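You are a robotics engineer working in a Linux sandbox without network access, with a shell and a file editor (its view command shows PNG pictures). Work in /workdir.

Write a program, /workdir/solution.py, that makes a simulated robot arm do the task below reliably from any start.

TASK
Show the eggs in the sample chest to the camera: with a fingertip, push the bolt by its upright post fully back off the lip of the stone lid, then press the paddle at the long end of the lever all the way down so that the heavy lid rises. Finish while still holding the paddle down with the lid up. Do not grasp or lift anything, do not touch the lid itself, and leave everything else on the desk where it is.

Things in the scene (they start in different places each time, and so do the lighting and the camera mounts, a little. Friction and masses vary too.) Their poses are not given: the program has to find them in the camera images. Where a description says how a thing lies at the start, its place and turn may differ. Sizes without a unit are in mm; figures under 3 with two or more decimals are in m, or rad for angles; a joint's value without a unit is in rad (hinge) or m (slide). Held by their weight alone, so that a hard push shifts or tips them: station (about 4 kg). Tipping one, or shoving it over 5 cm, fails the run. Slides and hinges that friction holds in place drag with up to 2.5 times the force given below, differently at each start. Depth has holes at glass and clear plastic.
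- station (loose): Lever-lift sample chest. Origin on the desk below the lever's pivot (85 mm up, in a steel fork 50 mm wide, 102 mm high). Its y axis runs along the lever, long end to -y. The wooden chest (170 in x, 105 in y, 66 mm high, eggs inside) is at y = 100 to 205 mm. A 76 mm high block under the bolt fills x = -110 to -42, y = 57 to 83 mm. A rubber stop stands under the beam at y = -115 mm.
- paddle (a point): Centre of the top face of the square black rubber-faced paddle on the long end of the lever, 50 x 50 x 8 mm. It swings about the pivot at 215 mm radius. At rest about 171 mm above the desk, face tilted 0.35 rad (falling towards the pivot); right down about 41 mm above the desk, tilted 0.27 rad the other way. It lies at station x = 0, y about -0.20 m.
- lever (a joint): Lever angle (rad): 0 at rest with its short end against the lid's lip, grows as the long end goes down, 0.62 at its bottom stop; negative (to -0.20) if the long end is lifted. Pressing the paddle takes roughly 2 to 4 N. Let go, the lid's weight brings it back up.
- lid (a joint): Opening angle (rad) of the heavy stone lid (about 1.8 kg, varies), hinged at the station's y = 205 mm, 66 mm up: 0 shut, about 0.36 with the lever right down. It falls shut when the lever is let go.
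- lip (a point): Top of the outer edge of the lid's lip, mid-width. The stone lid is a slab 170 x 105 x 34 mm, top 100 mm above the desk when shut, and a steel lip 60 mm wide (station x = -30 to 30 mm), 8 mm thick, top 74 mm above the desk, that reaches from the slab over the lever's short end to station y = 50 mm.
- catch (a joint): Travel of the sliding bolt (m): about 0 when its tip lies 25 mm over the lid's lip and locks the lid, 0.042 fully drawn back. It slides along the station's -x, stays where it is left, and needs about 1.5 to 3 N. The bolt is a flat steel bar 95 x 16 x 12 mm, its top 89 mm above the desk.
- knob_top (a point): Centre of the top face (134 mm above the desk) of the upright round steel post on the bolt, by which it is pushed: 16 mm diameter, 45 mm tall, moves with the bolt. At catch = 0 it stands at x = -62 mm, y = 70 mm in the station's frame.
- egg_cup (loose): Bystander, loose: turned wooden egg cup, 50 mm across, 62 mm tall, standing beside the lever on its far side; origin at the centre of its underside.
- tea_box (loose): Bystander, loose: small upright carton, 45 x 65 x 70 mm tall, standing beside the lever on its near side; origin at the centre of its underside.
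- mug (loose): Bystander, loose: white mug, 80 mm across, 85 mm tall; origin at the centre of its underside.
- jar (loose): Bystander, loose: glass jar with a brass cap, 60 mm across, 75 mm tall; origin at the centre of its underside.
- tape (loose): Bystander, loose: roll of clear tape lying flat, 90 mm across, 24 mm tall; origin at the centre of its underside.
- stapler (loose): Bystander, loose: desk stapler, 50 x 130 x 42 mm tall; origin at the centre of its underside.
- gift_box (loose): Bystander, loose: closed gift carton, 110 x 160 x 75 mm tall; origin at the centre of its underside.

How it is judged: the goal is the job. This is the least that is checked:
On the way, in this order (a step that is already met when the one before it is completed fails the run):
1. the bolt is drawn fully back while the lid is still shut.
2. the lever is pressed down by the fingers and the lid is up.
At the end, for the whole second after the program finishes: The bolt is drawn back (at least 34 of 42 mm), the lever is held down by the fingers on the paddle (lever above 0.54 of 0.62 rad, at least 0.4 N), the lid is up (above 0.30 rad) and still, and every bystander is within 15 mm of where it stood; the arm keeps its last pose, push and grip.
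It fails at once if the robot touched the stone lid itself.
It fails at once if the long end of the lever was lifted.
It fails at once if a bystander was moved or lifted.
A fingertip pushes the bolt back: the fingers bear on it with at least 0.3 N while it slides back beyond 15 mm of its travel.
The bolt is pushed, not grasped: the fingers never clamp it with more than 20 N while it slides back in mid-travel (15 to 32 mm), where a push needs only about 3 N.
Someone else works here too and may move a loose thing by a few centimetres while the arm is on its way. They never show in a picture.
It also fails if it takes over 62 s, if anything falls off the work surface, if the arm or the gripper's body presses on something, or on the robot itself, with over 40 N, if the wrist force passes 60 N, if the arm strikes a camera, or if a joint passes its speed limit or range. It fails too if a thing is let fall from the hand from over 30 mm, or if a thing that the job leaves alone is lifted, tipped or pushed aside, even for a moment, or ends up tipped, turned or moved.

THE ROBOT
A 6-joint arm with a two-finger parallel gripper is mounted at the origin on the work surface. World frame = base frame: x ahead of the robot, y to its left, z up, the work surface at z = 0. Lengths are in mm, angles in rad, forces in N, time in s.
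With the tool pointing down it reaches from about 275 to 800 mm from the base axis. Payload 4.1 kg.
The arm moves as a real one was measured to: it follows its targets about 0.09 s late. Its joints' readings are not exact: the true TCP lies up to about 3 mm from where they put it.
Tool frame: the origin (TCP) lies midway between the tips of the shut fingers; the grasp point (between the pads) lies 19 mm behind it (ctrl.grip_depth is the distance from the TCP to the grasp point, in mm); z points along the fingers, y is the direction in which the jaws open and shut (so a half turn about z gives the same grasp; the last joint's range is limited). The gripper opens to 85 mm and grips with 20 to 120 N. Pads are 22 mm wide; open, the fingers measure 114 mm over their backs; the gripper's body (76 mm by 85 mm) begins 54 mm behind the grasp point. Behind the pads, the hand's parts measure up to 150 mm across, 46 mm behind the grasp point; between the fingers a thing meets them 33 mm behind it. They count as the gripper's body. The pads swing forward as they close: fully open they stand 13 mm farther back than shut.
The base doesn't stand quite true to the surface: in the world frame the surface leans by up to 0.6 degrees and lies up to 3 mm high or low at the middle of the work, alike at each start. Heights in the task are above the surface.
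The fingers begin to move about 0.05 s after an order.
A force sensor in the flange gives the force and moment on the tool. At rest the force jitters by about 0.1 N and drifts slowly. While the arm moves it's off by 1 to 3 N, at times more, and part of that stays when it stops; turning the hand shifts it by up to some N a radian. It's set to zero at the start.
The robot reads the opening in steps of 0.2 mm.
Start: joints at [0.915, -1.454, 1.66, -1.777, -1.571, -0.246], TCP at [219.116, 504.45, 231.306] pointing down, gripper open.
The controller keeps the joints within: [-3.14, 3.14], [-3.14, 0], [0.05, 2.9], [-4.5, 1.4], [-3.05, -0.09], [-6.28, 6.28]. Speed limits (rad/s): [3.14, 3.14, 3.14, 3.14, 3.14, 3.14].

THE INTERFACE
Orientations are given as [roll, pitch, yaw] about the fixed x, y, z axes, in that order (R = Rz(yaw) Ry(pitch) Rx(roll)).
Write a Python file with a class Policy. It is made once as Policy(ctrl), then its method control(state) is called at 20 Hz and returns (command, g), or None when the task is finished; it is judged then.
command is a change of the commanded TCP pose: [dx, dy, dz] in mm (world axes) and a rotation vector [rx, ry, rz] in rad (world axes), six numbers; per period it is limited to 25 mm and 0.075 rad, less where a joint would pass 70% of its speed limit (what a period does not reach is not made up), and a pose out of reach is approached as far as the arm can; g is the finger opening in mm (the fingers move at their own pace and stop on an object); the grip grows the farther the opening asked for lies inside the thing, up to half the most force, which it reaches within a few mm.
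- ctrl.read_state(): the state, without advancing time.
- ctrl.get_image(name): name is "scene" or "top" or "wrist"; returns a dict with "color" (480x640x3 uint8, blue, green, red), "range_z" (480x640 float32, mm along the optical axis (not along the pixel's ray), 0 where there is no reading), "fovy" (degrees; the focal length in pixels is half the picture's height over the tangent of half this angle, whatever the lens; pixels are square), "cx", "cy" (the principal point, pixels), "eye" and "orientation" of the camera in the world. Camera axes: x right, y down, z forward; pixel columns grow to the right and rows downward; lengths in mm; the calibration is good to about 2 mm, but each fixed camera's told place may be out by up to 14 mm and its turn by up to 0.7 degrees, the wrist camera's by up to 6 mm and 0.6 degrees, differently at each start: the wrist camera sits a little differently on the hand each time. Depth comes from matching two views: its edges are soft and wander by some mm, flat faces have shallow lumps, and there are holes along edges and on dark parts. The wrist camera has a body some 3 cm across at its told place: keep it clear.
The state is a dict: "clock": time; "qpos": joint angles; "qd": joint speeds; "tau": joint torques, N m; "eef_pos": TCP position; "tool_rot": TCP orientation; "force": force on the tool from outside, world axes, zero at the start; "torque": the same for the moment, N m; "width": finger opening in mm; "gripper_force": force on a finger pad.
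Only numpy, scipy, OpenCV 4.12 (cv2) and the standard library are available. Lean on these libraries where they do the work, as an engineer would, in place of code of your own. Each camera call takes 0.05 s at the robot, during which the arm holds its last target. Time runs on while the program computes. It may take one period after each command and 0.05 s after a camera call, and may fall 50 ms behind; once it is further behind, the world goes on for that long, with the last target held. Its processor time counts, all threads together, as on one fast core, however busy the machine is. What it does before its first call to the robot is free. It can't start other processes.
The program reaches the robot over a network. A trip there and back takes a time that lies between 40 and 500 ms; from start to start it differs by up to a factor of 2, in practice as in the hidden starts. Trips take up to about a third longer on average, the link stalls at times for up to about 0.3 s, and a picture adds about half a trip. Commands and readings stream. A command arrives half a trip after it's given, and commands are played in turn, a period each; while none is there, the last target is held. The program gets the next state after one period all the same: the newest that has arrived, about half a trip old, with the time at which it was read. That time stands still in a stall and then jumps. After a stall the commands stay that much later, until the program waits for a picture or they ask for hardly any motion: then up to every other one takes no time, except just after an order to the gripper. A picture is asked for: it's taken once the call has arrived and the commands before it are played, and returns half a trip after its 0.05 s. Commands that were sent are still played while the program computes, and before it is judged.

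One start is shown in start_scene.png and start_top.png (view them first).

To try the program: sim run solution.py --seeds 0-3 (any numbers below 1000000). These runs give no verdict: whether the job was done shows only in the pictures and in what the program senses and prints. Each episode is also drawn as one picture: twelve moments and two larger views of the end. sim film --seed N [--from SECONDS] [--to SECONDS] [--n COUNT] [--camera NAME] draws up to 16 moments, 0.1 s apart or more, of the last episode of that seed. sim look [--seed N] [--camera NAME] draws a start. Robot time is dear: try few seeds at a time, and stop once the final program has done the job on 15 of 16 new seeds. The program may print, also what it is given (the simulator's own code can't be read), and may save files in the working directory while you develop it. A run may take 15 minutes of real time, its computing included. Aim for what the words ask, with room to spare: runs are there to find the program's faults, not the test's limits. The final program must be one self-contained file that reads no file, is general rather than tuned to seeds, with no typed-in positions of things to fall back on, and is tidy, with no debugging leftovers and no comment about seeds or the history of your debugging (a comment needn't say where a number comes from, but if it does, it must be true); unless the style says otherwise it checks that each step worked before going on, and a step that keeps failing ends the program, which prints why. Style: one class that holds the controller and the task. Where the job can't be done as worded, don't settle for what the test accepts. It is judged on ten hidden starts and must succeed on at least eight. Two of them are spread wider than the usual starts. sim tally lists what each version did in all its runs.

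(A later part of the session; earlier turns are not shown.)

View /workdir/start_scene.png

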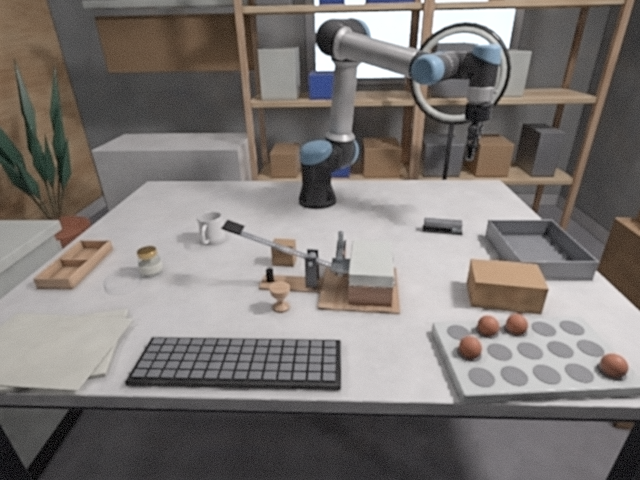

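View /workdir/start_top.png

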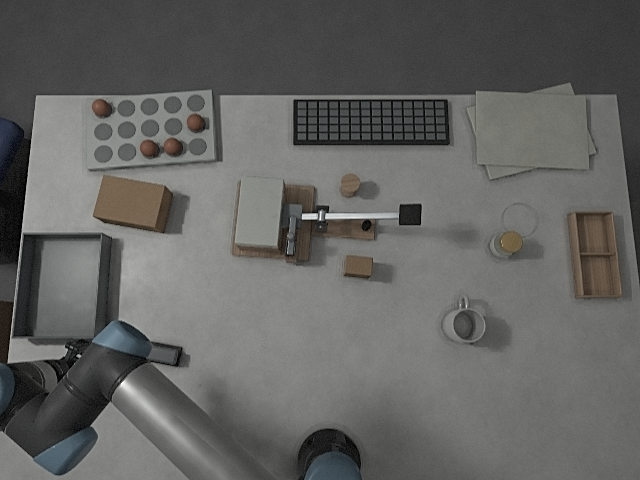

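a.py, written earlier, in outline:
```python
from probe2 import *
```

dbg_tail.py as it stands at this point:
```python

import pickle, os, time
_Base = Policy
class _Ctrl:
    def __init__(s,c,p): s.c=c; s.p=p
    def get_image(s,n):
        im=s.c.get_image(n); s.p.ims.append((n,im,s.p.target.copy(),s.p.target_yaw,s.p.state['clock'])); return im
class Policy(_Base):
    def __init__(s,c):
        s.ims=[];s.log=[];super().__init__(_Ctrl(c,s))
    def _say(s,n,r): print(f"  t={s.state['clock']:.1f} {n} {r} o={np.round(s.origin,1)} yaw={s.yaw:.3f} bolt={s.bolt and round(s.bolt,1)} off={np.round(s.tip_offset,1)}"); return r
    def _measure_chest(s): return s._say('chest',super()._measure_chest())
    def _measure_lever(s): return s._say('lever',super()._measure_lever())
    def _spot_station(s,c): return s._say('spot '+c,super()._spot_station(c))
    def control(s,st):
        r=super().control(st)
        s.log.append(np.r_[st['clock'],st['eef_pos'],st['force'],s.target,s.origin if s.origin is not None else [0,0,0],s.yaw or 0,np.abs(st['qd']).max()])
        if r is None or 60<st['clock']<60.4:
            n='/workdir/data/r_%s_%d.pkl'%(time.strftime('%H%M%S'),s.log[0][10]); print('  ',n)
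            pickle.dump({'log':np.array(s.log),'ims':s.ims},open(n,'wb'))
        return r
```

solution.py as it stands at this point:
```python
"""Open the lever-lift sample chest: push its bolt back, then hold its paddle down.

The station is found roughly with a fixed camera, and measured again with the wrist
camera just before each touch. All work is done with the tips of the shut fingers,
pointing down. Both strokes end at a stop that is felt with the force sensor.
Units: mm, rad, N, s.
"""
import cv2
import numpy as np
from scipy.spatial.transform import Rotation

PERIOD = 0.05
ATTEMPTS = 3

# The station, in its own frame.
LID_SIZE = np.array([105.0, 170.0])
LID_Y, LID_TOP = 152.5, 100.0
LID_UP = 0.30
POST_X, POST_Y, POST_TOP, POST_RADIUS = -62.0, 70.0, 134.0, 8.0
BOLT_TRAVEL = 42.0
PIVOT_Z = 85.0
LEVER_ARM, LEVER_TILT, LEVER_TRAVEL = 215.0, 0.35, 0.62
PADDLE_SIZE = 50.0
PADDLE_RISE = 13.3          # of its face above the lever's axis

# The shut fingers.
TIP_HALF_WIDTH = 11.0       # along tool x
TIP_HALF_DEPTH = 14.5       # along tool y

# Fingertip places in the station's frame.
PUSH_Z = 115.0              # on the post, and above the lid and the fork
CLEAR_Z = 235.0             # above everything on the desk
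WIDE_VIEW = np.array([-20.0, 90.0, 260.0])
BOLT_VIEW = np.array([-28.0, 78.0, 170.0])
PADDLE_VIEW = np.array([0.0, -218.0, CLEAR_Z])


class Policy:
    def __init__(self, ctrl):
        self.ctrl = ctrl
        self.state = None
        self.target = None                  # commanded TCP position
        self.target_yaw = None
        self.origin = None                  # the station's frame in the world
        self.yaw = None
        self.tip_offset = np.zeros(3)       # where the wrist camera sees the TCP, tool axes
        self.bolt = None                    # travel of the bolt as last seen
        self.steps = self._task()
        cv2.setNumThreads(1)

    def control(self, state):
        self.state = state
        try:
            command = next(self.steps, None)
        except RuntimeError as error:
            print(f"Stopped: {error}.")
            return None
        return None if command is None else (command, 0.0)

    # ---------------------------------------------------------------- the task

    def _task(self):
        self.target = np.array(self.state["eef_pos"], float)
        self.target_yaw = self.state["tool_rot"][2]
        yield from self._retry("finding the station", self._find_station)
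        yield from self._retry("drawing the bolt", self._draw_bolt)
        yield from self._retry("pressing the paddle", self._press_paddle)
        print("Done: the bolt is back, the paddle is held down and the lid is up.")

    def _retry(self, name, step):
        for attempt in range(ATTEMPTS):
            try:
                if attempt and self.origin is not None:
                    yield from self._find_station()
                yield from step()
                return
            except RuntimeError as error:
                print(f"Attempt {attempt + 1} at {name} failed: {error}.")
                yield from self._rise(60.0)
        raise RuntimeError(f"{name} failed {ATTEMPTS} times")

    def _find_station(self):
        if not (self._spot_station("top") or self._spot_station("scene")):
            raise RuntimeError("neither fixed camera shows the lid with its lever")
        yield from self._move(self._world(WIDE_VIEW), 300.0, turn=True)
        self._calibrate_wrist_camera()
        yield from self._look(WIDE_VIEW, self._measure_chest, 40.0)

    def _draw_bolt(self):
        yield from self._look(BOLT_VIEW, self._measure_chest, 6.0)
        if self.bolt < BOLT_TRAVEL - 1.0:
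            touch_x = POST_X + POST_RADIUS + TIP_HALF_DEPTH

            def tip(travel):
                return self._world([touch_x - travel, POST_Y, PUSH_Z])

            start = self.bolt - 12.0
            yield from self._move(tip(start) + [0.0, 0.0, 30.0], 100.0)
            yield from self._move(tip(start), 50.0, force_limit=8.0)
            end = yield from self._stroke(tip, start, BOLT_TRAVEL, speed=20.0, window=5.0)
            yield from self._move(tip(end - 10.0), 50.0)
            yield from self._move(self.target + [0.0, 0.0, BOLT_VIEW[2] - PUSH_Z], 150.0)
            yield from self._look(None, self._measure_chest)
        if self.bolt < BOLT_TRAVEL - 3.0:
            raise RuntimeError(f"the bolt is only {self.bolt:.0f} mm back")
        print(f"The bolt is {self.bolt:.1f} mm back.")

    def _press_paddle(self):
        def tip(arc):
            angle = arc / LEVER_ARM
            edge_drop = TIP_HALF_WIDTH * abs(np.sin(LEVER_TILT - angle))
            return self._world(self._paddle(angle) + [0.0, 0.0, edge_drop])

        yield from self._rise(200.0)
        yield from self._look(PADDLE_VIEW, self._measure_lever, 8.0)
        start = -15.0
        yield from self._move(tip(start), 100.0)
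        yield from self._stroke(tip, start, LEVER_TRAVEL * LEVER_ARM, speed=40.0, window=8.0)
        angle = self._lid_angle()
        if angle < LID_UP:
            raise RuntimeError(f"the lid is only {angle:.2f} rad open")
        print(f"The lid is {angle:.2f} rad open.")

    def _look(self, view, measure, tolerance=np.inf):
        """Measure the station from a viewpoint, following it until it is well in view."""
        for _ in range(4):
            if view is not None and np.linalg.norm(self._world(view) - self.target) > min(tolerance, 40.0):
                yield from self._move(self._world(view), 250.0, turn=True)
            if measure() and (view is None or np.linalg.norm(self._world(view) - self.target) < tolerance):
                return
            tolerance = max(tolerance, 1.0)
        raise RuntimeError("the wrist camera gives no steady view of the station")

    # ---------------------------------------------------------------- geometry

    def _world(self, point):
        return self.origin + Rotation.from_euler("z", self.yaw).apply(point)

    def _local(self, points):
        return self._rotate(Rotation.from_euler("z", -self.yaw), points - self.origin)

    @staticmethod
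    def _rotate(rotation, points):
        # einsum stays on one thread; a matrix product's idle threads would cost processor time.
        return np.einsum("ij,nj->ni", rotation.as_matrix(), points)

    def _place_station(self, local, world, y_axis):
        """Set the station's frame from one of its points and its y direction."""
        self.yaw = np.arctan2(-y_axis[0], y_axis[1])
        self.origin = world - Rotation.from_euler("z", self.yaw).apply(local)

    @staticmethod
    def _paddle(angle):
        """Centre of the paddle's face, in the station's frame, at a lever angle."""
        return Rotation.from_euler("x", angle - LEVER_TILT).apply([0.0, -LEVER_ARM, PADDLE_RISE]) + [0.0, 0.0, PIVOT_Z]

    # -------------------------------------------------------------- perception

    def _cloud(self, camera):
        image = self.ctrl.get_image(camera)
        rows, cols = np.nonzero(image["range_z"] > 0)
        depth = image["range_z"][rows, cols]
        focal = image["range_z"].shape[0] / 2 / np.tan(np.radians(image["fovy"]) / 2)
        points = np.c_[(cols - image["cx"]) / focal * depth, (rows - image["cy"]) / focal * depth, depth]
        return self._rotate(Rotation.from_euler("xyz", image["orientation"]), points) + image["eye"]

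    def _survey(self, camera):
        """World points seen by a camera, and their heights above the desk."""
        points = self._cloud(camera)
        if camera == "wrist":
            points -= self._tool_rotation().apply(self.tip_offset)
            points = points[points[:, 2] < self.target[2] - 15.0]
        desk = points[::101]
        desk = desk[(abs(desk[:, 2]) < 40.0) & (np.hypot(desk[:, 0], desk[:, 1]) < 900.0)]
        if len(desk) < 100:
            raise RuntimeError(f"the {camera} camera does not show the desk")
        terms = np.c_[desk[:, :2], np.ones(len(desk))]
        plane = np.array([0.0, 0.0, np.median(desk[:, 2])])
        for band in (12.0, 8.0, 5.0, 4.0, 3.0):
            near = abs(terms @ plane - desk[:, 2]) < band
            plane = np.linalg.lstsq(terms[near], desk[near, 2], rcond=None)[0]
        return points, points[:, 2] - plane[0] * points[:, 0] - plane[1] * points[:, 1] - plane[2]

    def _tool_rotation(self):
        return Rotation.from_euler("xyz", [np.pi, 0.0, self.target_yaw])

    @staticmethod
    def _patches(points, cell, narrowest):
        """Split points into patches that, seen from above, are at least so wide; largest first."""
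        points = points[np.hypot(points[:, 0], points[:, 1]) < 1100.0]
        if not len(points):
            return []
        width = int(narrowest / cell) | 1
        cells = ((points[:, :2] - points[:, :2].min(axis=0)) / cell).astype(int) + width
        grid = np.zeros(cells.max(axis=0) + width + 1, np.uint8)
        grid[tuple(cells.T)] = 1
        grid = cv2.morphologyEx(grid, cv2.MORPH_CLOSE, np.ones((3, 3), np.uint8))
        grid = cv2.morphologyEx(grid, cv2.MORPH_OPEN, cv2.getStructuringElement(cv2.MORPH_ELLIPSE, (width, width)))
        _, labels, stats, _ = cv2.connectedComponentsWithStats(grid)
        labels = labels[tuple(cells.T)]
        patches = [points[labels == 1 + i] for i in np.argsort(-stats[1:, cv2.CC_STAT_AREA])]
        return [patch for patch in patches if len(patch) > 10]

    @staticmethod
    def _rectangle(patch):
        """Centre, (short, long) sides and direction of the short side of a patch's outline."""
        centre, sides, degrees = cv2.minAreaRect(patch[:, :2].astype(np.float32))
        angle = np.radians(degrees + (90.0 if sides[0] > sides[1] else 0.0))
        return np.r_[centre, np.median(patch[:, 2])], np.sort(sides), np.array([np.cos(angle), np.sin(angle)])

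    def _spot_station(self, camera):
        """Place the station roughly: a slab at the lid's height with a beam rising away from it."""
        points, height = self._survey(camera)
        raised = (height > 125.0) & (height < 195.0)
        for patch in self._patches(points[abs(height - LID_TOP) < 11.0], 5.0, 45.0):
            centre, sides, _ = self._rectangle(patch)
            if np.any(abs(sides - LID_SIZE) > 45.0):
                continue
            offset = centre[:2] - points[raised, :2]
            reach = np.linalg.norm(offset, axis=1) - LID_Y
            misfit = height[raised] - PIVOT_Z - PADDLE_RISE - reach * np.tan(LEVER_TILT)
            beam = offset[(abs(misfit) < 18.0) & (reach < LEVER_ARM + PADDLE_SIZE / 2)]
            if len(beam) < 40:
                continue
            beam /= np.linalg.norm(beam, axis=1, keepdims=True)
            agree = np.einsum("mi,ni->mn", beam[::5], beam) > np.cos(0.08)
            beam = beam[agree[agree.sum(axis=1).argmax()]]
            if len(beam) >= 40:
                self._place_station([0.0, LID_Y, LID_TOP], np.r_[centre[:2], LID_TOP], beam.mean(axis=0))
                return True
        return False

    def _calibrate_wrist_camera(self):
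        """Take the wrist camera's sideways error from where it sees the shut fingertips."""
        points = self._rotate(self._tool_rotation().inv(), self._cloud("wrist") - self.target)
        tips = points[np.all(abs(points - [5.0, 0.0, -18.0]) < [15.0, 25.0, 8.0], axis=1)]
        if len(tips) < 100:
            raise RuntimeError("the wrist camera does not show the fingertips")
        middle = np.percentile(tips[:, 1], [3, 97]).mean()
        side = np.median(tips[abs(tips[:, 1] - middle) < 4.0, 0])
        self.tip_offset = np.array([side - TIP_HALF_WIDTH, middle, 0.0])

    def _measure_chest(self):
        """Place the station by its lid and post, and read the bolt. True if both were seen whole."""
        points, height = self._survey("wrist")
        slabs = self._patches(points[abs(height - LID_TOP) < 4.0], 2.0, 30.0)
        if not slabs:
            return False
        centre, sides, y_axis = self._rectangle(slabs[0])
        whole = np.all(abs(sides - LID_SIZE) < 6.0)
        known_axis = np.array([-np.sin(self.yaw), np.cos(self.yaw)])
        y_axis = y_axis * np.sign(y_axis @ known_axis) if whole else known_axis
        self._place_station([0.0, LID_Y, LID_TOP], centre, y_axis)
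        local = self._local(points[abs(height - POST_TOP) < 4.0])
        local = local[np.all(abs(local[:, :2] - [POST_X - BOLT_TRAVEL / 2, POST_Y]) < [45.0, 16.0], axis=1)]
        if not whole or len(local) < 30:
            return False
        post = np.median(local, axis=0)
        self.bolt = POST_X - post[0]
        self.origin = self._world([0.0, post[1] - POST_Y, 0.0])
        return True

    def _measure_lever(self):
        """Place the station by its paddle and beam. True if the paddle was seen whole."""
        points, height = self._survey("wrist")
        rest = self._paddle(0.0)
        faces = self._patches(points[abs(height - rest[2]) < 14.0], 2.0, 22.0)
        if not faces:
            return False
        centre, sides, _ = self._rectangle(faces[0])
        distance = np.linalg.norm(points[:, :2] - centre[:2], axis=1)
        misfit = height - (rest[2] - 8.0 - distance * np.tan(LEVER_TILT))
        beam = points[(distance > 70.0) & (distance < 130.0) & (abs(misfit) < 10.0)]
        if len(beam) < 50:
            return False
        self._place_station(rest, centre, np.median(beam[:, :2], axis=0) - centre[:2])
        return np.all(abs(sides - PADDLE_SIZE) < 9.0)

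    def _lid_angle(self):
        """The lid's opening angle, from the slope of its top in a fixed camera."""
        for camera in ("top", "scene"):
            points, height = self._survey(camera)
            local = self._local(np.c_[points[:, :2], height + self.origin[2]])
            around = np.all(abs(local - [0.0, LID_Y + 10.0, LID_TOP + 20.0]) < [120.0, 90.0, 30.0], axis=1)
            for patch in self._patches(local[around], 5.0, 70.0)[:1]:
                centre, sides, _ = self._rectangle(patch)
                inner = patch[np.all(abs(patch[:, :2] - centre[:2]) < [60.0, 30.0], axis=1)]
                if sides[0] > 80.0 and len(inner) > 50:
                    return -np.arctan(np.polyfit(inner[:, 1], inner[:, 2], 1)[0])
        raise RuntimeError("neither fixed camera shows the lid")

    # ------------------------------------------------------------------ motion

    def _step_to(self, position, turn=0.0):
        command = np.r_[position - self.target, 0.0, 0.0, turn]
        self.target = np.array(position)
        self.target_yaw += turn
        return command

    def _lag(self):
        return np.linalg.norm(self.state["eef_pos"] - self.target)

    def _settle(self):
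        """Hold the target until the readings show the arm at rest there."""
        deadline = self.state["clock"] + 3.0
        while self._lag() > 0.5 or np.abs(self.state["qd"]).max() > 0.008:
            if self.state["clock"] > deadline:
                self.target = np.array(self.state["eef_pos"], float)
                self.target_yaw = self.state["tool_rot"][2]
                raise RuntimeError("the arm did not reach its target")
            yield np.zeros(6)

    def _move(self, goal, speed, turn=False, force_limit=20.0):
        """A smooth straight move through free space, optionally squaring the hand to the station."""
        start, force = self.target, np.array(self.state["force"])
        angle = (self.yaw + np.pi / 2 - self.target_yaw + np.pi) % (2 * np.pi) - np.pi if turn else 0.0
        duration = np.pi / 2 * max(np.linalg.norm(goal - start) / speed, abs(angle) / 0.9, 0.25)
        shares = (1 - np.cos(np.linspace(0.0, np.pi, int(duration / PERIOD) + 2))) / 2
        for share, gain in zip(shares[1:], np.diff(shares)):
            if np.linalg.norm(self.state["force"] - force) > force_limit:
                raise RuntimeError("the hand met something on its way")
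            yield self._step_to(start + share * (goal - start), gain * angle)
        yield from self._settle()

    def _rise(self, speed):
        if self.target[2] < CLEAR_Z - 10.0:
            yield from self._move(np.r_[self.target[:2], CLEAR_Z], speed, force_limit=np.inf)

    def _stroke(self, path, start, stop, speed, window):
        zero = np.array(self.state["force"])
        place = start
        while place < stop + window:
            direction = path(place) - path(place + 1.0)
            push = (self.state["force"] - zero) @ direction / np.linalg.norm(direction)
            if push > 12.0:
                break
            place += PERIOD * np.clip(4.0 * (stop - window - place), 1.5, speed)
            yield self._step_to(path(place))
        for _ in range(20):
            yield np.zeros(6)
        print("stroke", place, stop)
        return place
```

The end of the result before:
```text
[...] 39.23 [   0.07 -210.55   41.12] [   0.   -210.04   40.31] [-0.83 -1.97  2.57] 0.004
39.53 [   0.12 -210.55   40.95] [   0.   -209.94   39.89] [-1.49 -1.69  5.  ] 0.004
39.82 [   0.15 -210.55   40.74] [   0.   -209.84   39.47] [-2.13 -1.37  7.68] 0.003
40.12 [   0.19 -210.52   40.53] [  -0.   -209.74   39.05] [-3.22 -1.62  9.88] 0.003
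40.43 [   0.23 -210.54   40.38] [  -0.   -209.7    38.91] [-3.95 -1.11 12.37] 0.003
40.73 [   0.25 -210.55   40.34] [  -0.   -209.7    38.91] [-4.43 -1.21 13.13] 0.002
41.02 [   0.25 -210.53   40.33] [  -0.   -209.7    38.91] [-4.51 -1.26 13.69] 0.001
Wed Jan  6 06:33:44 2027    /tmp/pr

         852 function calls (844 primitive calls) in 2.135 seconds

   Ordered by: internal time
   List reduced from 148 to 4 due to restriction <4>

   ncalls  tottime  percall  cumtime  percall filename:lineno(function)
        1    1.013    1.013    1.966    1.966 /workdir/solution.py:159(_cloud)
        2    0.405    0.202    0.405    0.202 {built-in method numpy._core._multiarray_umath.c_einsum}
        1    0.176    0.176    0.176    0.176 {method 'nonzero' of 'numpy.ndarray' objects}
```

```bash
cd /workdir; python3 - <<'E'
s=open('solution.py').read()
def rep(a,b):
    global s
    assert s.count(a)==1,a
    s=s.replace(a,b)
a=s.index('    def _look(');b=s.index('    # ---------------------------------------------------------------- geometry')
s=s[:a]+'''    def _look(self, view, measure, tolerance):
        """Measure the station from a viewpoint; look again if it is not where it was expected."""
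        for _ in range(4):
            yield from self._move(self._world(view), 250.0, turn=True)
            if measure() and np.linalg.norm(self._world(view) - self.target) < tolerance:
                return
        raise RuntimeError("the wrist camera gives no steady view of the station")

'''+s[b:]
rep('yield from self._look(None, self._measure_chest)','yield from self._look(BOLT_VIEW, self._measure_chest, 20.0)')
rep('''        self._place_station(rest, centre, np.median(beam[:, :2], axis=0) - centre[:2])
        return np.all(abs(sides - PADDLE_SIZE) < 9.0)
''','''        beam = np.median(beam[:, :2], axis=0)
        self._place_station(rest, centre, beam - centre[:2])
        # Soft depth edges trail off the paddle: keep only what lies in its tilted face.
        local = self._local(faces[0])
        level = local[:, 2] + local[:, 1] * np.tan(LEVER_TILT)
        centre, sides, _ = self._rectangle(faces[0][abs(level - np.median(level)) < 2.0])
        centre[2] = self.origin[2] + np.median(level) - self._local([centre])[0, 1] * np.tan(LEVER_TILT)
        self._place_station(rest, centre, beam - centre[:2])
        return np.all(abs(sides - PADDLE_SIZE) < 8.0)
''')
rep('''        centre, sides, _ = self._rectangle(faces[0])
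''','''        centre = self._rectangle(faces[0])[0]
''')
rep('''        duration = np.pi''','''        if np.linalg.norm(goal - start) < 0.1 and abs(angle) < 0.001:
            return
        duration = np.pi''')
a=s.index('    def _stroke(')
s=s[:a]+'''    def _stroke(self, path, start, stop, speed, window, rise):
        """Push along a path, creep from `window` before the expected stop, and halt where
        the force rises by `rise` over the running drag. Returns the place reached."""
        zero = np.array(self.state["force"])
        place, clock, pushes = start, None, []
        while place < stop + 1.5 * window:
            backward = path(place) - path(place + 1.0)
            push = (self.state["force"] - zero) @ backward / np.linalg.norm(backward)
            if place < stop - window:
                pushes.append(push)
                if push > BLOCKED_FORCE:
                    raise RuntimeError("the stroke is blocked early")
            elif push > min(np.median(pushes[-12:]) + rise, BLOCKED_FORCE):
                return place
            if self.state["clock"] != clock:        # no advance on a stale force reading
                place += PERIOD * np.clip(5.0 * (stop - window - place), CREEP_SPEED, speed)
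            clock = self.state["clock"]
            yield self._step_to(path(place))
        return None
'''
open('solution.py','w').write(s)
E
cat > o.py <<'E'
import pickle,sys,numpy as np
from solution import *
np.set_printoptions(precision=1,suppress=True)
for f in sys.argv[1:]:
    ims=pickle.load(open(f,'rb'))['ims'];print(f)
    class C:
        def get_image(s,n): return cur
    p=Policy(C());first=True
    for n,cur,t,y,c in ims:
        p.target=t;p.target_yaw=y
        if n!='wrist':
            if c<1: p._spot_station(n);print('spot',p.origin,p.yaw)
            else: print('lid',p._lid_angle())
        elif first: p._calibrate_wrist_camera();first=False
        elif p._local([t])[0,1]>-100:
            r=p._measure_chest();print(c,'chest',r,p.origin,round(p.yaw,4),'post',p._world([-62,70,0]),round(p.bolt,1))
        else:
            o=p._world(p._paddle(0));r=p._measure_lever();print(c,'lever',r,p.origin,round(p.yaw,4),p._world(p._paddle(0))-o)
E
python3 o.py data/r_*
```

```text
data/r_063318_626.pkl
spot [626.3  79.4  -0. ] 0.33896150885724025
3.675 chest True [616.   79.1  -2.8] 0.3285 post [534.7 125.3  -2.8] 7.6
5.25 chest True [616.4  80.8  -2.2] 0.3381 post [534.7 126.3  -2.2] 8.4
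19.5833 chest True [614.9  79.7  -1.9] 0.3314 post [533.5 125.7  -1.9] 43.5
23.1667 lever True [614.3  76.8   1.4] 0.3291 [-1.  -3.   3.2]
lid 0.3374541997466794
data/r_063322_611.pkl
spot [611.2 -52.1   0. ] 0.20554515531473047
5.7583 chest True [609.7 -41.2   2.3] 0.1995 post [535.   15.1   2.3] 0.5
7.5583 chest True [611.2 -40.5   2.5] 0.205 post [536.3  15.4   2.5] 1.2
22.35 chest True [608.8 -41.4   2.3] 0.1996 post [534.1  14.9   2.3] 42.4
25.9917 lever True [605.9 -44.3   6.3] 0.2101 [-0.9 -2.5  4. ]
lid 0.35979712246738976
```

```bash
cd /workdir; python3 - <<'E'
s=open('solution.py').read()
def rep(a,b):
    global s
    assert s.count(a)==1,a
    s=s.replace(a,b)
rep('ATTEMPTS = 3\n','''ATTEMPTS = 3
CREEP_SPEED = 2.0           # near a stop: slow enough for the link's delay
BLOCKED_FORCE = 15.0
''')
rep('TIP_HALF_DEPTH = 14.5       # along tool y','TIP_HALF_DEPTH = 12.5       # along tool y')
rep('''PUSH_Z = 115.0              # on the post, and above the lid and the fork
''','''PUSH_Z = 118.0              # on the post, and above the lid and the fork
PUSH_SLOPE = 0.17           # the finger slides down the post, pressing the station onto the desk
''')
a=s.index('    def _draw_bolt(');b=s.index('    def _look(')
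s=s[:a]+'''    def _draw_bolt(self):
        def tip(travel):
            x = POST_X + POST_RADIUS + TIP_HALF_DEPTH - travel
            return self._world([x, POST_Y, PUSH_Z - PUSH_SLOPE * travel])

        yield from self._look(BOLT_VIEW, self._measure_chest, 6.0)
        start = self.bolt - 12.0
        yield from self._move(np.r_[tip(start)[:2], self.target[2] - 20.0], 100.0)
        yield from self._move(tip(start), 50.0, force_limit=8.0)
        yield from self._stroke(tip, start, BOLT_TRAVEL, speed=20.0, window=4.0, rise=2.5)
        yield from self._move(tip(BOLT_TRAVEL - 12.0), 50.0)
        yield from self._move(np.r_[self.target[:2], self._world(BOLT_VIEW)[2]], 150.0)
        yield from self._look(BOLT_VIEW, self._measure_chest, 20.0)
        if self.bolt < BOLT_TRAVEL - 4.0:
            raise RuntimeError(f"the bolt is only {self.bolt:.0f} mm back")
        print(f"The bolt is {self.bolt:.1f} mm back.")

    def _press_paddle(self):
        def tip(arc):
            angle = arc / LEVER_ARM
            corner = TIP_HALF_WIDTH * abs(np.sin(LEVER_TILT - angle))   # the tip meets the slope with an edge
            return self._world(self._paddle(angle) + [0.0, 0.0, corner])

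        yield from self._rise(200.0)
        yield from self._look(PADDLE_VIEW, self._measure_lever, 10.0)
        start = -15.0
        yield from self._move(tip(start), 100.0, force_limit=8.0)
        unloaded = self.state["force"][2]
        if not (yield from self._stroke(tip, start, LEVER_TRAVEL * LEVER_ARM, speed=40.0, window=8.0, rise=5.0)):
            raise RuntimeError("the lever's bottom stop was not felt")
        for _ in range(10):
            yield np.zeros(6)
        angle, press = self._lid_angle(), self.state["force"][2] - unloaded
        if angle < LID_UP or press < 2.0:
            raise RuntimeError(f"the lid is {angle:.2f} rad open with {press:.1f} N on the paddle")
        print(f"The lid is {angle:.2f} rad open with {press:.1f} N on the paddle.")

'''+s[b:]
rep('running drag. Returns the place reached."""','running drag. True if such a stop was felt."""')
rep('''                return place
''','''                return True
''')
rep('''        return None
''' if False else '''            yield self._step_to(path(place))
        return None
''','''            yield self._step_to(path(place))
        return False
''')
rep('''                pushes.append(push)
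''','''                pushes.append(push)
''')
rep('''            if place < stop - window:
''','''            if place < stop - window or not pushes:
''')
open('solution.py','w').write(s)
E
cat >> dbg_tail.py <<'E'
    def _stroke(s,path,start,stop,**k):
        z=np.array(s.state['force']);r=yield from super()._stroke(path,start,stop,**k)
        F=np.array([l[4:7] for l in s.log[-60:]])-z
        print('  stroke',r,'t=%.1f'%s.state['clock'],'past stop',np.round(s._local([s.target])[0]-s._local([path(stop)])[0],1),'F',np.round(s.state['force']-z,1),'drag',np.round(np.median(F,0),1))
        return r
E
cat solution.py dbg_tail.py > dbg.py; sim run dbg.py --seeds 4-7
```

```text
seed 4: stopped at 62.00 s: out of time (62.0 s, 2.94 s of it while the program computed)
  peaks (forces smoothed over 0.04 s; joint_speed as a share of its limit): {'wrist_N': 14.42, 'joint_speed': 0.2}
  printed:
      t=0.0 spot top True o=[511.   83.5   0. ] yaw=-0.495 bolt=None off=[0. 0. 0.]
      t=5.6 chest True o=[522.5  87.3  -5.4] yaw=-0.472 bolt=5.8 off=[1.2 0.7 0. ]
      t=7.4 chest True o=[521.8  87.6  -5.4] yaw=-0.482 bolt=5.9 off=[1.2 0.7 0. ]
      stroke True t=14.9 past stop [-0.9  0.  -0.2] F [ 4.1 -1.2  1.5] drag [1.4 0.2 1.8]
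      t=17.3 chest True o=[522.5  87.1  -5.4] yaw=-0.477 bolt=42.4 off=[1.2 0.7 0. ]
    The bolt is 42.4 mm back.
      t=21.0 lever True o=[517.9  86.1  -2.2] yaw=-0.483 bolt=42.4 off=[1.2 0.7 0. ]
      stroke True t=28.6 past stop [-0.  -0.8  3.8] F [-0.   0.8  7.5] drag [1.1 1.2 2.6]
    Attempt 1 at pressing the paddle failed: the lid is 0.30 rad open with 12.2 N on the paddle.
      t=34.7 spot top False o=[517.9  86.1  -2.2] yaw=-0.483 bolt=42.4 off=[1.2 0.7 0. ]
      t=34.7 spot scene True o=[517.2  81.3   0. ] yaw=-0.495 bolt=42.4 off=[1.2 0.7 0. ]
      t=37.5 chest True o=[521.8  87.   -5.4] yaw=-0.481 bolt=42.3 off=[1.3 0.5 0. ]
      t=40.5 lever True o=[518.6  86.1  -2.3] yaw=-0.486 bolt=42.3 off=[1.3 0.5 0. ]
      stroke True t=47.9 past stop [-0.  -0.8  3.8] F [-1.9  1.2  9.3] drag [0.4 1.1 2.8]
    Attempt 2 at pressing the paddle failed: the lid is 0.28 rad open with 14.0 N on the paddle.
      t=53.9 spot top True o=[510.5  82.8   0. ] yaw=-0.486 bolt=42.3 off=[1.3 0.5 0. ]
      t=56.2 chest True o=[522.4  87.3  -5.5] yaw=-0.475 bolt=41.9 off=[1.3 0.3 0. ]
      t=59.2 lever True o=[518.1  83.7  -1.5] yaw=-0.489 bolt=41.9 off=[1.3 0.3 0. ]
       /workdir/data/r_063937_510.pkl
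       /workdir/data/r_063937_510.pkl
       /workdir/data/r_063937_510.pkl
       /workdir/data/r_063937_510.pkl
       /workdir/data/r_063937_510.pkl
       /workdir/data/r_063937_510.pkl
       /workdir/data/r_063938_510.pkl
       /workdir/data/r_063938_510.pkl
seed 5: stopped at 62.00 s: out of time (62.0 s, 2.58 s of it while the program computed)
  peaks (forces smoothed over 0.04 s; joint_speed as a share of its limit): {'wrist_N': 11.15, 'joint_speed': 0.26}
  printed:
      t=0.0 spot top True o=[523.6 148.9   0. ] yaw=-0.066 bolt=None off=[0. 0. 0.]
      t=4.4 chest True o=[524.4 155.7  -2.9] yaw=-0.055 bolt=1.7 off=[4.1 2.3 0. ]
      t=6.4 chest True o=[524.7 155.1  -3.1] yaw=-0.052 bolt=0.8 off=[4.1 2.3 0. ]
      stroke True t=14.3 past stop [-1.3  0.  -0.2] F [ 5.3 -0.3  0.6] drag [2.1 0.1 1.3]
      t=16.9 chest True o=[523.6 154.4  -3.1] yaw=-0.060 bolt=41.3 off=[4.1 2.3 0. ]
    The bolt is 41.3 mm back.
      t=20.5 lever True o=[5.240e+02 1.521e+02 2.000e-01] yaw=-0.059 bolt=41.3 off=[4.1 2.3 0. ]
      stroke True t=29.3 past stop [-0.  -0.3  1.3] F [-0.8 -1.7  7. ] drag [ 0.9 -1.2  1.7]
    Attempt 1 at pressing the paddle failed: the lid is 0.20 rad open with 10.7 N on the paddle.
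      t=35.5 spot top False o=[5.240e+02 1.521e+02 2.000e-01] yaw=-0.059 bolt=41.3 off=[4.1 2.3 0. ]
      t=35.5 spot scene True o=[524.8 143.6   0. ] yaw=-0.035 bolt=41.3 off=[4.1 2.3 0. ]
      t=38.2 chest True o=[523.8 154.6  -2.8] yaw=-0.058 bolt=41.3 off=[4. 2. 0.]
      t=41.0 lever True o=[5.247e+02 1.523e+02 1.000e-01] yaw=-0.062 bolt=41.3 off=[4. 2. 0.]
      stroke True t=49.7 past stop [ 0.  -0.3  1.4] F [-1.3 -1.2  7.1] drag [ 1.3 -0.5  1.4]
    Attempt 2 at pressing the paddle failed: the lid is 0.18 rad open with 11.2 N on the paddle.
      t=55.9 spot top False o=[5.247e+02 1.523e+02 1.000e-01] yaw=-0.062 bolt=41.3 off=[4. 2. 0.]
      t=55.9 spot scene True o=[526.9 141.    0. ] yaw=-0.055 bolt=41.3 off=[4. 2. 0.]
      t=58.4 chest True o=[524.8 155.   -2.9] yaw=-0.052 bolt=42.0 off=[4.1 2.1 0. ]
       /workdir/data/r_063934_523.pkl
       /workdir/data/r_063934_523.pkl
       /workdir/data/r_063934_523.pkl
       /workdir/data/r_063934_523.pkl
       /workdir/data/r_063934_523.pkl
       /workdir/data/r_063934_523.pkl
       /workdir/data/r_063934_523.pkl
      t=61.2 lever True o=[5.244e+02 1.521e+02 1.000e-01] yaw=-0.061 bolt=42.0 off=[4.1 2.1 0. ]
seed 6: ran (33.39 s, 0.29 s of it while the program computed)
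  peaks (forces smoothed over 0.04 s; joint_speed as a share of its limit): {'wrist_N': 10.53, 'joint_speed': 0.4}
  printed:
      t=0.0 spot top True o=[495.1 133.4   0. ] yaw=0.386 bolt=None off=[0. 0. 0.]
      t=2.8 chest True o=[498.5 138.2   2.6] yaw=0.386 bolt=4.2 off=[-0.2  2.1  0. ]
      t=4.6 chest True o=[499.5 139.5   2.6] yaw=0.394 bolt=4.4 off=[-0.2  2.1  0. ]
      stroke True t=12.6 past stop [-1.5 -0.  -0.3] F [5.8 2.2 3.3] drag [3.1 1.1 3.6]
      t=15.2 chest True o=[499.5 138.6   2.6] yaw=0.391 bolt=41.8 off=[-0.2  2.1  0. ]
    The bolt is 41.8 mm back.
      t=18.7 lever True o=[497.8 135.8   6.3] yaw=0.395 bolt=41.8 off=[-0.2  2.1  0. ]
      stroke True t=31.2 past stop [ 0.   1.1 -4.9] F [-0.9 -3.4  7.2] drag [ 0.9 -3.2  1.1]
    The lid is 0.39 rad open with 10.0 N on the paddle.
    Done: the bolt is back, the paddle is held down and the lid is up.
       /workdir/data/r_063833_495.pkl
seed 7: ran (36.24 s, 4.22 s of it while the program computed)
  peaks (forces smoothed over 0.04 s; joint_speed as a share of its limit): {'wrist_N': 12.01, 'joint_speed': 0.26}
  printed:
      t=0.0 spot top True o=[493.1 123.9   0. ] yaw=-0.097 bolt=None off=[0. 0. 0.]
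      t=6.1 chest True o=[ 5.003e+02  1.297e+02 -1.000e-01] yaw=-0.083 bolt=3.4 off=[-0.2 -1.1  0. ]
      t=8.1 chest True o=[ 5.009e+02  1.305e+02 -1.000e-01] yaw=-0.077 bolt=4.2 off=[-0.2 -1.1  0. ]
      stroke True t=17.0 past stop [-2.9  0.  -0.5] F [ 6.7 -0.9  2. ] drag [ 3.1 -0.9  2.7]
      t=19.6 chest True o=[499.1 129.7  -0. ] yaw=-0.085 bolt=41.9 off=[-0.2 -1.1  0. ]
    The bolt is 41.9 mm back.
      t=23.2 lever True o=[495.4 126.8   3.6] yaw=-0.090 bolt=41.9 off=[-0.2 -1.1  0. ]
      stroke True t=33.9 past stop [-0.   0.5 -2.1] F [-0.9 -2.7  6.9] drag [ 0.6 -2.   1.5]
    The lid is 0.34 rad open with 11.6 N on the paddle.
    Done: the bolt is back, the paddle is held down and the lid is up.
       /workdir/data/r_063832_493.pkl
seed 4 drawn, picture: /workdir/pics/film_14_4.png
seed 5 drawn, picture: /workdir/pics/film_14_5.png
seed 6 drawn, picture: /workdir/pics/film_14_6.png
seed 7 drawn, picture: /workdir/pics/film_14_7.png
4 run
```

```bash
cd /workdir; cat > v2.py <<'E'
import pickle,sys,numpy as np,cv2
from scipy.spatial.transform import Rotation as R
rows=[]
for f in sys.argv[1:]:
    d=pickle.load(open(f,'rb'))
    n,im,t,y,c=[x for x in d['ims'] if x[2][2]<70][0]
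    print([(x[0],x[4]) for x in d['ims'] if x[2][2]<70])
    f=240/np.tan(np.radians(im['fovy']/2));v,u=np.mgrid[:480,:640];z=im['range_z']
    P=np.dstack([(u-im['cx'])/f*z,(v-im['cy'])/f*z,z])@R.from_euler('xyz',im['orientation']).as_matrix().T+im['eye']
    h=cv2.applyColorMap(np.clip((P[...,2]-60)*2.8,0,255).astype('u1'),cv2.COLORMAP_TURBO);h[z==0]=0
    rows.append(cv2.resize(np.hstack([im['color'][140:340,130:450],h[140:340,130:450]]),None,fx=2.5,fy=2.5))
cv2.imwrite('m.png',np.vstack(rows))
E
python3 v2.py data/r_063938_510.pkl data/r_063934_523.pkl data/r_063832_493.pkl
```

View /workdir/m.png

```text
[('top', 29.1), ('top', 48.4)]
[('top', 29.7583), ('top', 50.1833)]
[('top', 34.3583)]
```

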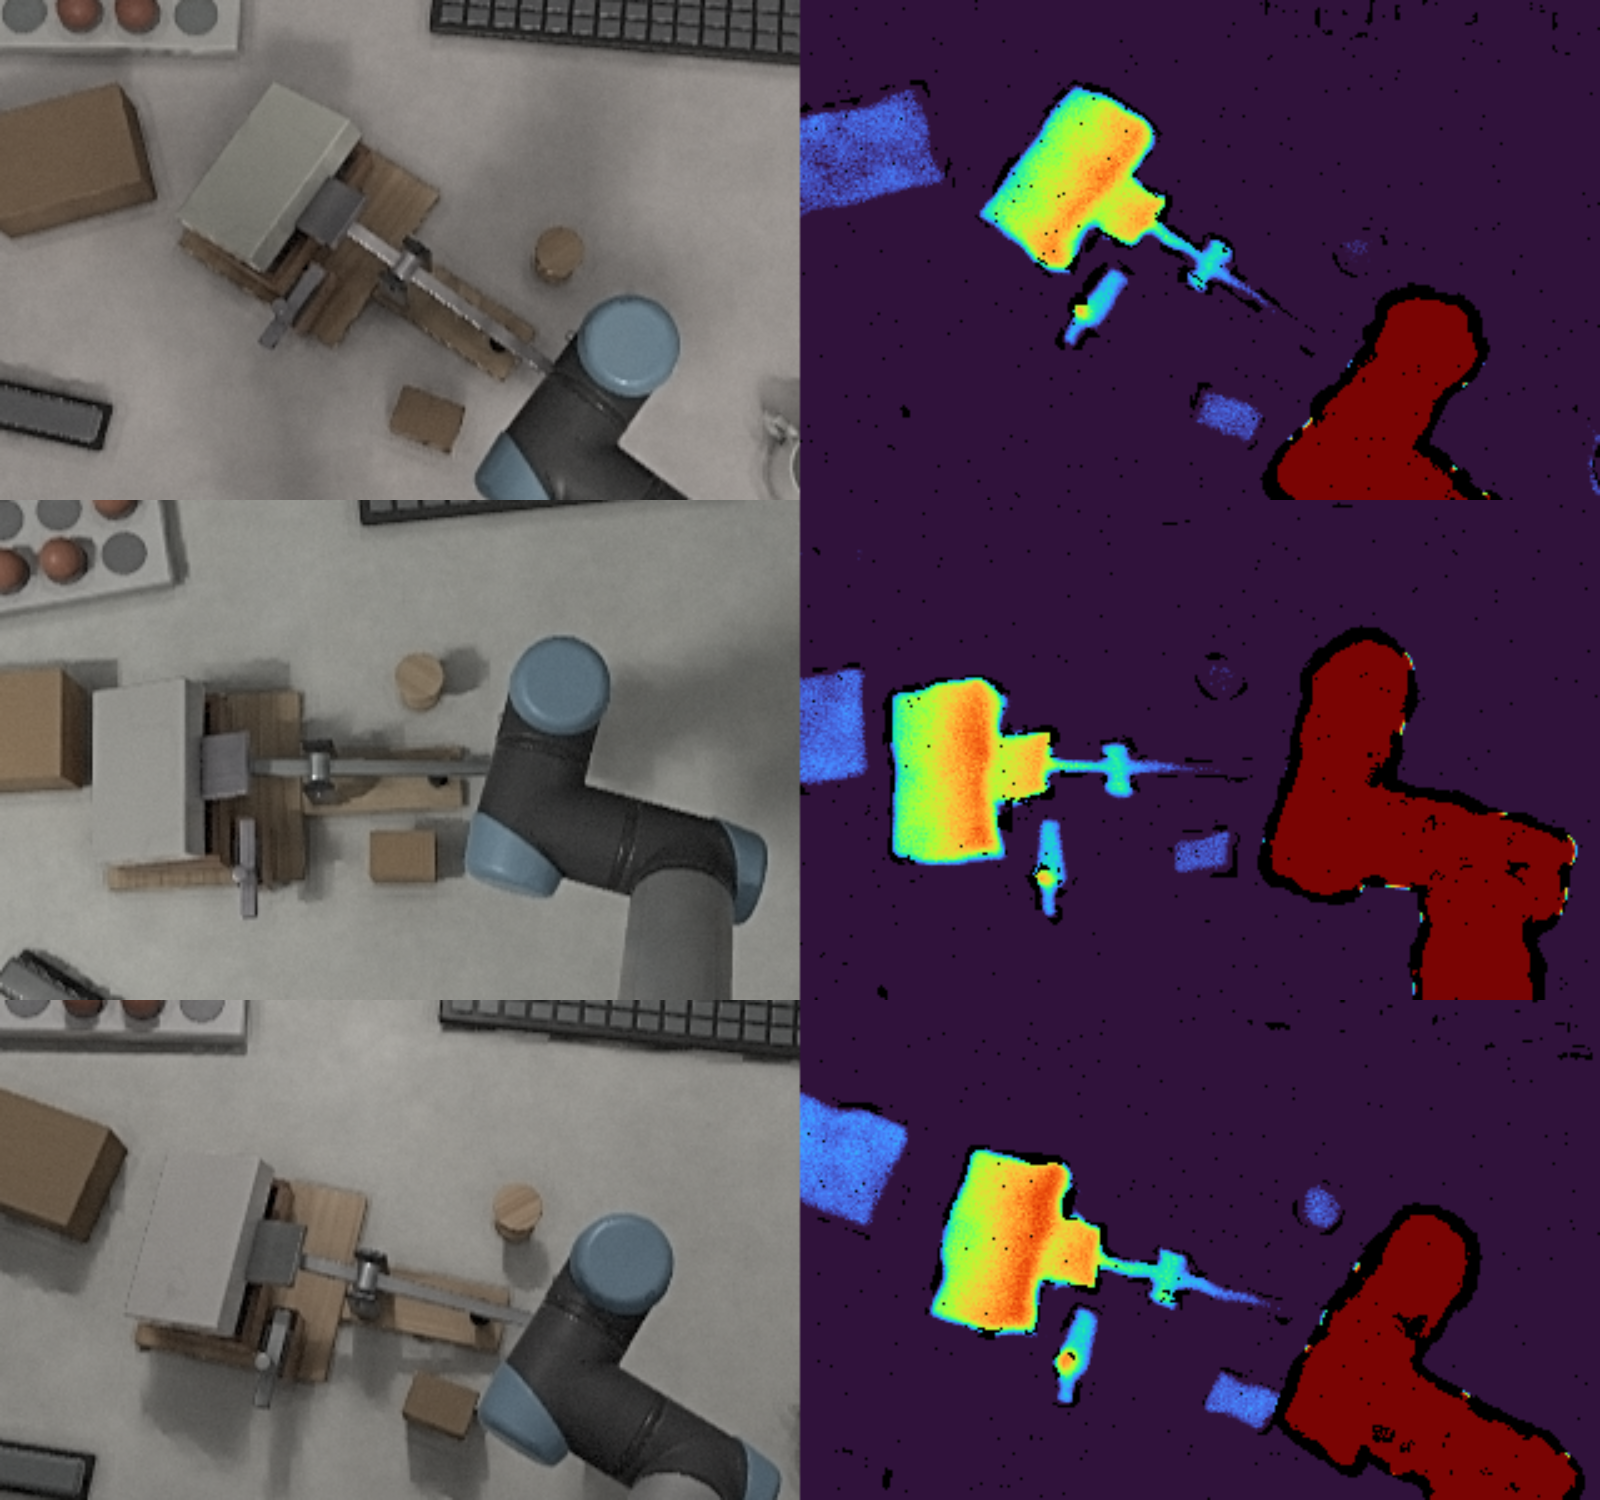

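```bash
cd /workdir; python3 - <<'E'
s=open('solution.py').read()
def rep(a,b):
    global s
    assert s.count(a)==1,a
    s=s.replace(a,b)
rep('''                centre, sides, _ = self._rectangle(patch)
                inner = patch[np.all(abs(patch[:, :2] - centre[:2]) < [60.0, 30.0], axis=1)]
                if sides[0] > 80.0 and len(inner) > 50:
''','''                middle = [np.median(patch[:, 0]), np.percentile(patch[:, 1], 98) - 48.0]   # from the hinge side
                inner = patch[np.all(abs(patch[:, :2] - middle) < [60.0, 30.0], axis=1)]
                if len(inner) > 100:
''')
rep('LID_UP = 0.30\n','LID_UP = 0.22               # least slope that counts as up: the fixed cameras read it coarsely\n')
rep('window=8.0','window=9.0')
open('solution.py','w').write(s)
E
sed -i 's/if c<1: p._spot_station(n)/if t[2]>100: p._spot_station(n)/' o.py
python3 o.py data/r_063318_626.pkl data/r_063322_611.pkl data/r_063938_510.pkl data/r_063934_523.pkl data/r_063832_493.pkl data/r_063833_495.pkl | grep lid
python3 - <<'E'
import pickle,sys
sys.path.insert(0,'/workdir')
from solution import *
for i in range(3):
    d=pickle.load(open(f'/workdir/data/p{i}.pkl','rb'))
    class C:
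        def get_image(s,n): return d[n]
    p=Policy(C())
    for n in('top','scene'): print(n,p._spot_station(n),p.origin.round(1),round(p.yaw,3),'shut lid',round(p._lid_angle(),3))
E
sed -i "s/if r is None or 60<st\['clock'\]<60.4:/if r is None:/" dbg_tail.py
cat > dist_tail.py <<'E'
_D=Policy
class Policy(_D):
    """pretends the station was shifted after it was seen, at three points of the job"""
    def _kick(s):
        a=np.random.uniform(0,6.28);s.origin=s.origin+[40*np.cos(a),40*np.sin(a),0];s.yaw+=np.random.choice([-.1,.1]);print('  kick',round(a,1))
    def _spot_station(s,c):
        r=super()._spot_station(c);s._kick();return r
    def _draw_bolt(s):
        s._kick();yield from super()._draw_bolt()
    def _press_paddle(s):
        s._kick();yield from super()._press_paddle()
E
cat solution.py dbg_tail.py dist_tail.py > dist.py; sim run dist.py --seeds 8-10
```

```text
lid 0.35395265054447045
lid 0.3623857663975704
lid 0.35249988630714685
lid 0.3579334256796723
lid 0.404061891101125
lid 0.358335820710675
lid 0.38285132706916497
lid 0.39346957690055534
top True [594.8  98.6   0. ] -0.031 shut lid -0.034
scene True [575.4 100.7   0. ] -0.013 shut lid -0.032
top True [626.3  79.4  -0. ] 0.339 shut lid -0.009
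scene True [614.8  84.    0. ] 0.342 shut lid -0.009
top True [566.   34.8  -0. ] 0.211 shut lid -0.072
scene True [582.5  17.9   0. ] 0.214 shut lid -0.072
seed 8: ran (38.26 s, 0.51 s of it while the program computed)
  peaks (forces smoothed over 0.04 s; joint_speed as a share of its limit): {'wrist_N': 11.11, 'joint_speed': 0.45}
  printed:
      t=0.0 spot top True o=[472.7 227.4   0. ] yaw=0.587 bolt=None off=[0. 0. 0.]
      kick 4.8
      t=3.1 chest True o=[ 4.704e+02  2.407e+02 -1.000e-01] yaw=0.601 bolt=8.0 off=[-1.5 -1.9  0. ]
      t=4.8 chest True o=[ 4.700e+02  2.414e+02 -4.000e-01] yaw=0.600 bolt=7.2 off=[-1.5 -1.9  0. ]
      kick 4.7
      t=6.3 chest True o=[ 4.723e+02  2.442e+02 -1.000e-01] yaw=0.626 bolt=9.8 off=[-1.5 -1.9  0. ]
      t=7.6 chest True o=[470.  241.7  -0.5] yaw=0.602 bolt=7.8 off=[-1.5 -1.9  0. ]
      stroke True t=16.3 past stop [-2.8  0.  -0.5] F [6.  3.4 1.4] drag [3.3 1.8 1.8]
      t=19.2 chest True o=[ 4.693e+02  2.413e+02 -4.000e-01] yaw=0.599 bolt=41.8 off=[-1.5 -1.9  0. ]
    The bolt is 41.8 mm back.
      kick 1.9
      t=22.8 lever True o=[470.1 239.1   2.1] yaw=0.603 bolt=41.8 off=[-1.5 -1.9  0. ]
      t=24.1 lever True o=[471.2 238.7   2.6] yaw=0.598 bolt=41.8 off=[-1.5 -1.9  0. ]
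      stroke True t=35.8 past stop [ 0.   0.6 -2.5] F [-0.2 -3.2  6.9] drag [ 0.8 -2.4  1.5]
    The lid is 0.37 rad open with 11.4 N on the paddle.
    Done: the bolt is back, the paddle is held down and the lid is up.
       /workdir/data/r_064202_474.pkl
seed 9: ran (39.03 s, 0.71 s of it while the program computed)
  peaks (forces smoothed over 0.04 s; joint_speed as a share of its limit): {'wrist_N': 13.46, 'joint_speed': 0.29}
  printed:
      t=0.0 spot top True o=[603.8  76.2   0. ] yaw=0.120 bolt=None off=[0. 0. 0.]
      kick 6.0
      t=3.7 chest True o=[589.3  77.8   1.3] yaw=0.131 bolt=4.0 off=[0.  3.3 0. ]
      t=5.5 chest True o=[587.5  77.    1.3] yaw=0.115 bolt=3.4 off=[0.  3.3 0. ]
      kick 0.1
      t=7.0 chest True o=[589.2  77.6   1.4] yaw=0.130 bolt=4.3 off=[0.  3.3 0. ]
      t=8.4 chest True o=[589.9  78.4   1.5] yaw=0.134 bolt=5.3 off=[0.  3.3 0. ]
      stroke True t=16.7 past stop [-1.9  0.  -0.3] F [6.3 1.  3.3] drag [3.9 0.8 3.7]
      t=19.5 chest True o=[588.5  76.9   1.5] yaw=0.124 bolt=41.4 off=[0.  3.3 0. ]
    The bolt is 41.4 mm back.
      kick 2.0
      t=23.1 lever True o=[586.4  75.7   4.4] yaw=0.139 bolt=41.4 off=[0.  3.3 0. ]
      t=24.5 lever True o=[588.   75.1   4.8] yaw=0.125 bolt=41.4 off=[0.  3.3 0. ]
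      stroke True t=36.4 past stop [-0.   0.7 -2.9] F [-2.1 -2.8  7.2] drag [ 0.4 -2.9  0.8]
    The lid is 0.35 rad open with 12.0 N on the paddle.
    Done: the bolt is back, the paddle is held down and the lid is up.
       /workdir/data/r_064210_642.pkl
seed 10: ran (34.53 s, 0.5 s of it while the program computed)
  peaks (forces smoothed over 0.04 s; joint_speed as a share of its limit): {'wrist_N': 13.56, 'joint_speed': 0.28}
  printed:
      t=0.0 spot top True o=[464.4 101.5   0. ] yaw=0.055 bolt=None off=[0. 0. 0.]
      kick 5.1
      t=3.2 chest True o=[466.  106.1  -2.7] yaw=0.080 bolt=4.3 off=[-3.5 -3.1  0. ]
      t=4.7 chest True o=[464.7 105.7  -2.9] yaw=0.070 bolt=4.3 off=[-3.5 -3.1  0. ]
      kick 1.0
      t=6.2 chest True o=[466.9 106.3  -3.3] yaw=0.079 bolt=5.9 off=[-3.5 -3.1  0. ]
      t=7.4 chest True o=[466.3 106.6  -3.3] yaw=0.079 bolt=5.4 off=[-3.5 -3.1  0. ]
      stroke True t=15.1 past stop [-0.8  0.  -0.1] F [6.9 1.1 2.4] drag [4.2 0.5 3.5]
      t=17.7 chest True o=[465.7 105.8  -3.3] yaw=0.074 bolt=41.0 off=[-3.5 -3.1  0. ]
    The bolt is 41.0 mm back.
      kick 0.4
      t=21.3 lever True o=[4.651e+02 1.036e+02 4.000e-01] yaw=0.076 bolt=41.0 off=[-3.5 -3.1  0. ]
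      t=22.6 lever True o=[4.636e+02 1.035e+02 4.000e-01] yaw=0.082 bolt=41.0 off=[-3.5 -3.1  0. ]
      stroke True t=32.0 past stop [ 0.  -0.3  1.4] F [-1.8 -0.3  8. ] drag [-0.3 -0.4  2. ]
    The lid is 0.40 rad open with 12.8 N on the paddle.
    Done: the bolt is back, the paddle is held down and the lid is up.
       /workdir/data/r_064156_478.pkl
seed 8 drawn, picture: /workdir/pics/film_17_8.png
seed 9 drawn, picture: /workdir/pics/film_17_9.png
seed 10 drawn, picture: /workdir/pics/film_17_10.png
3 run
```

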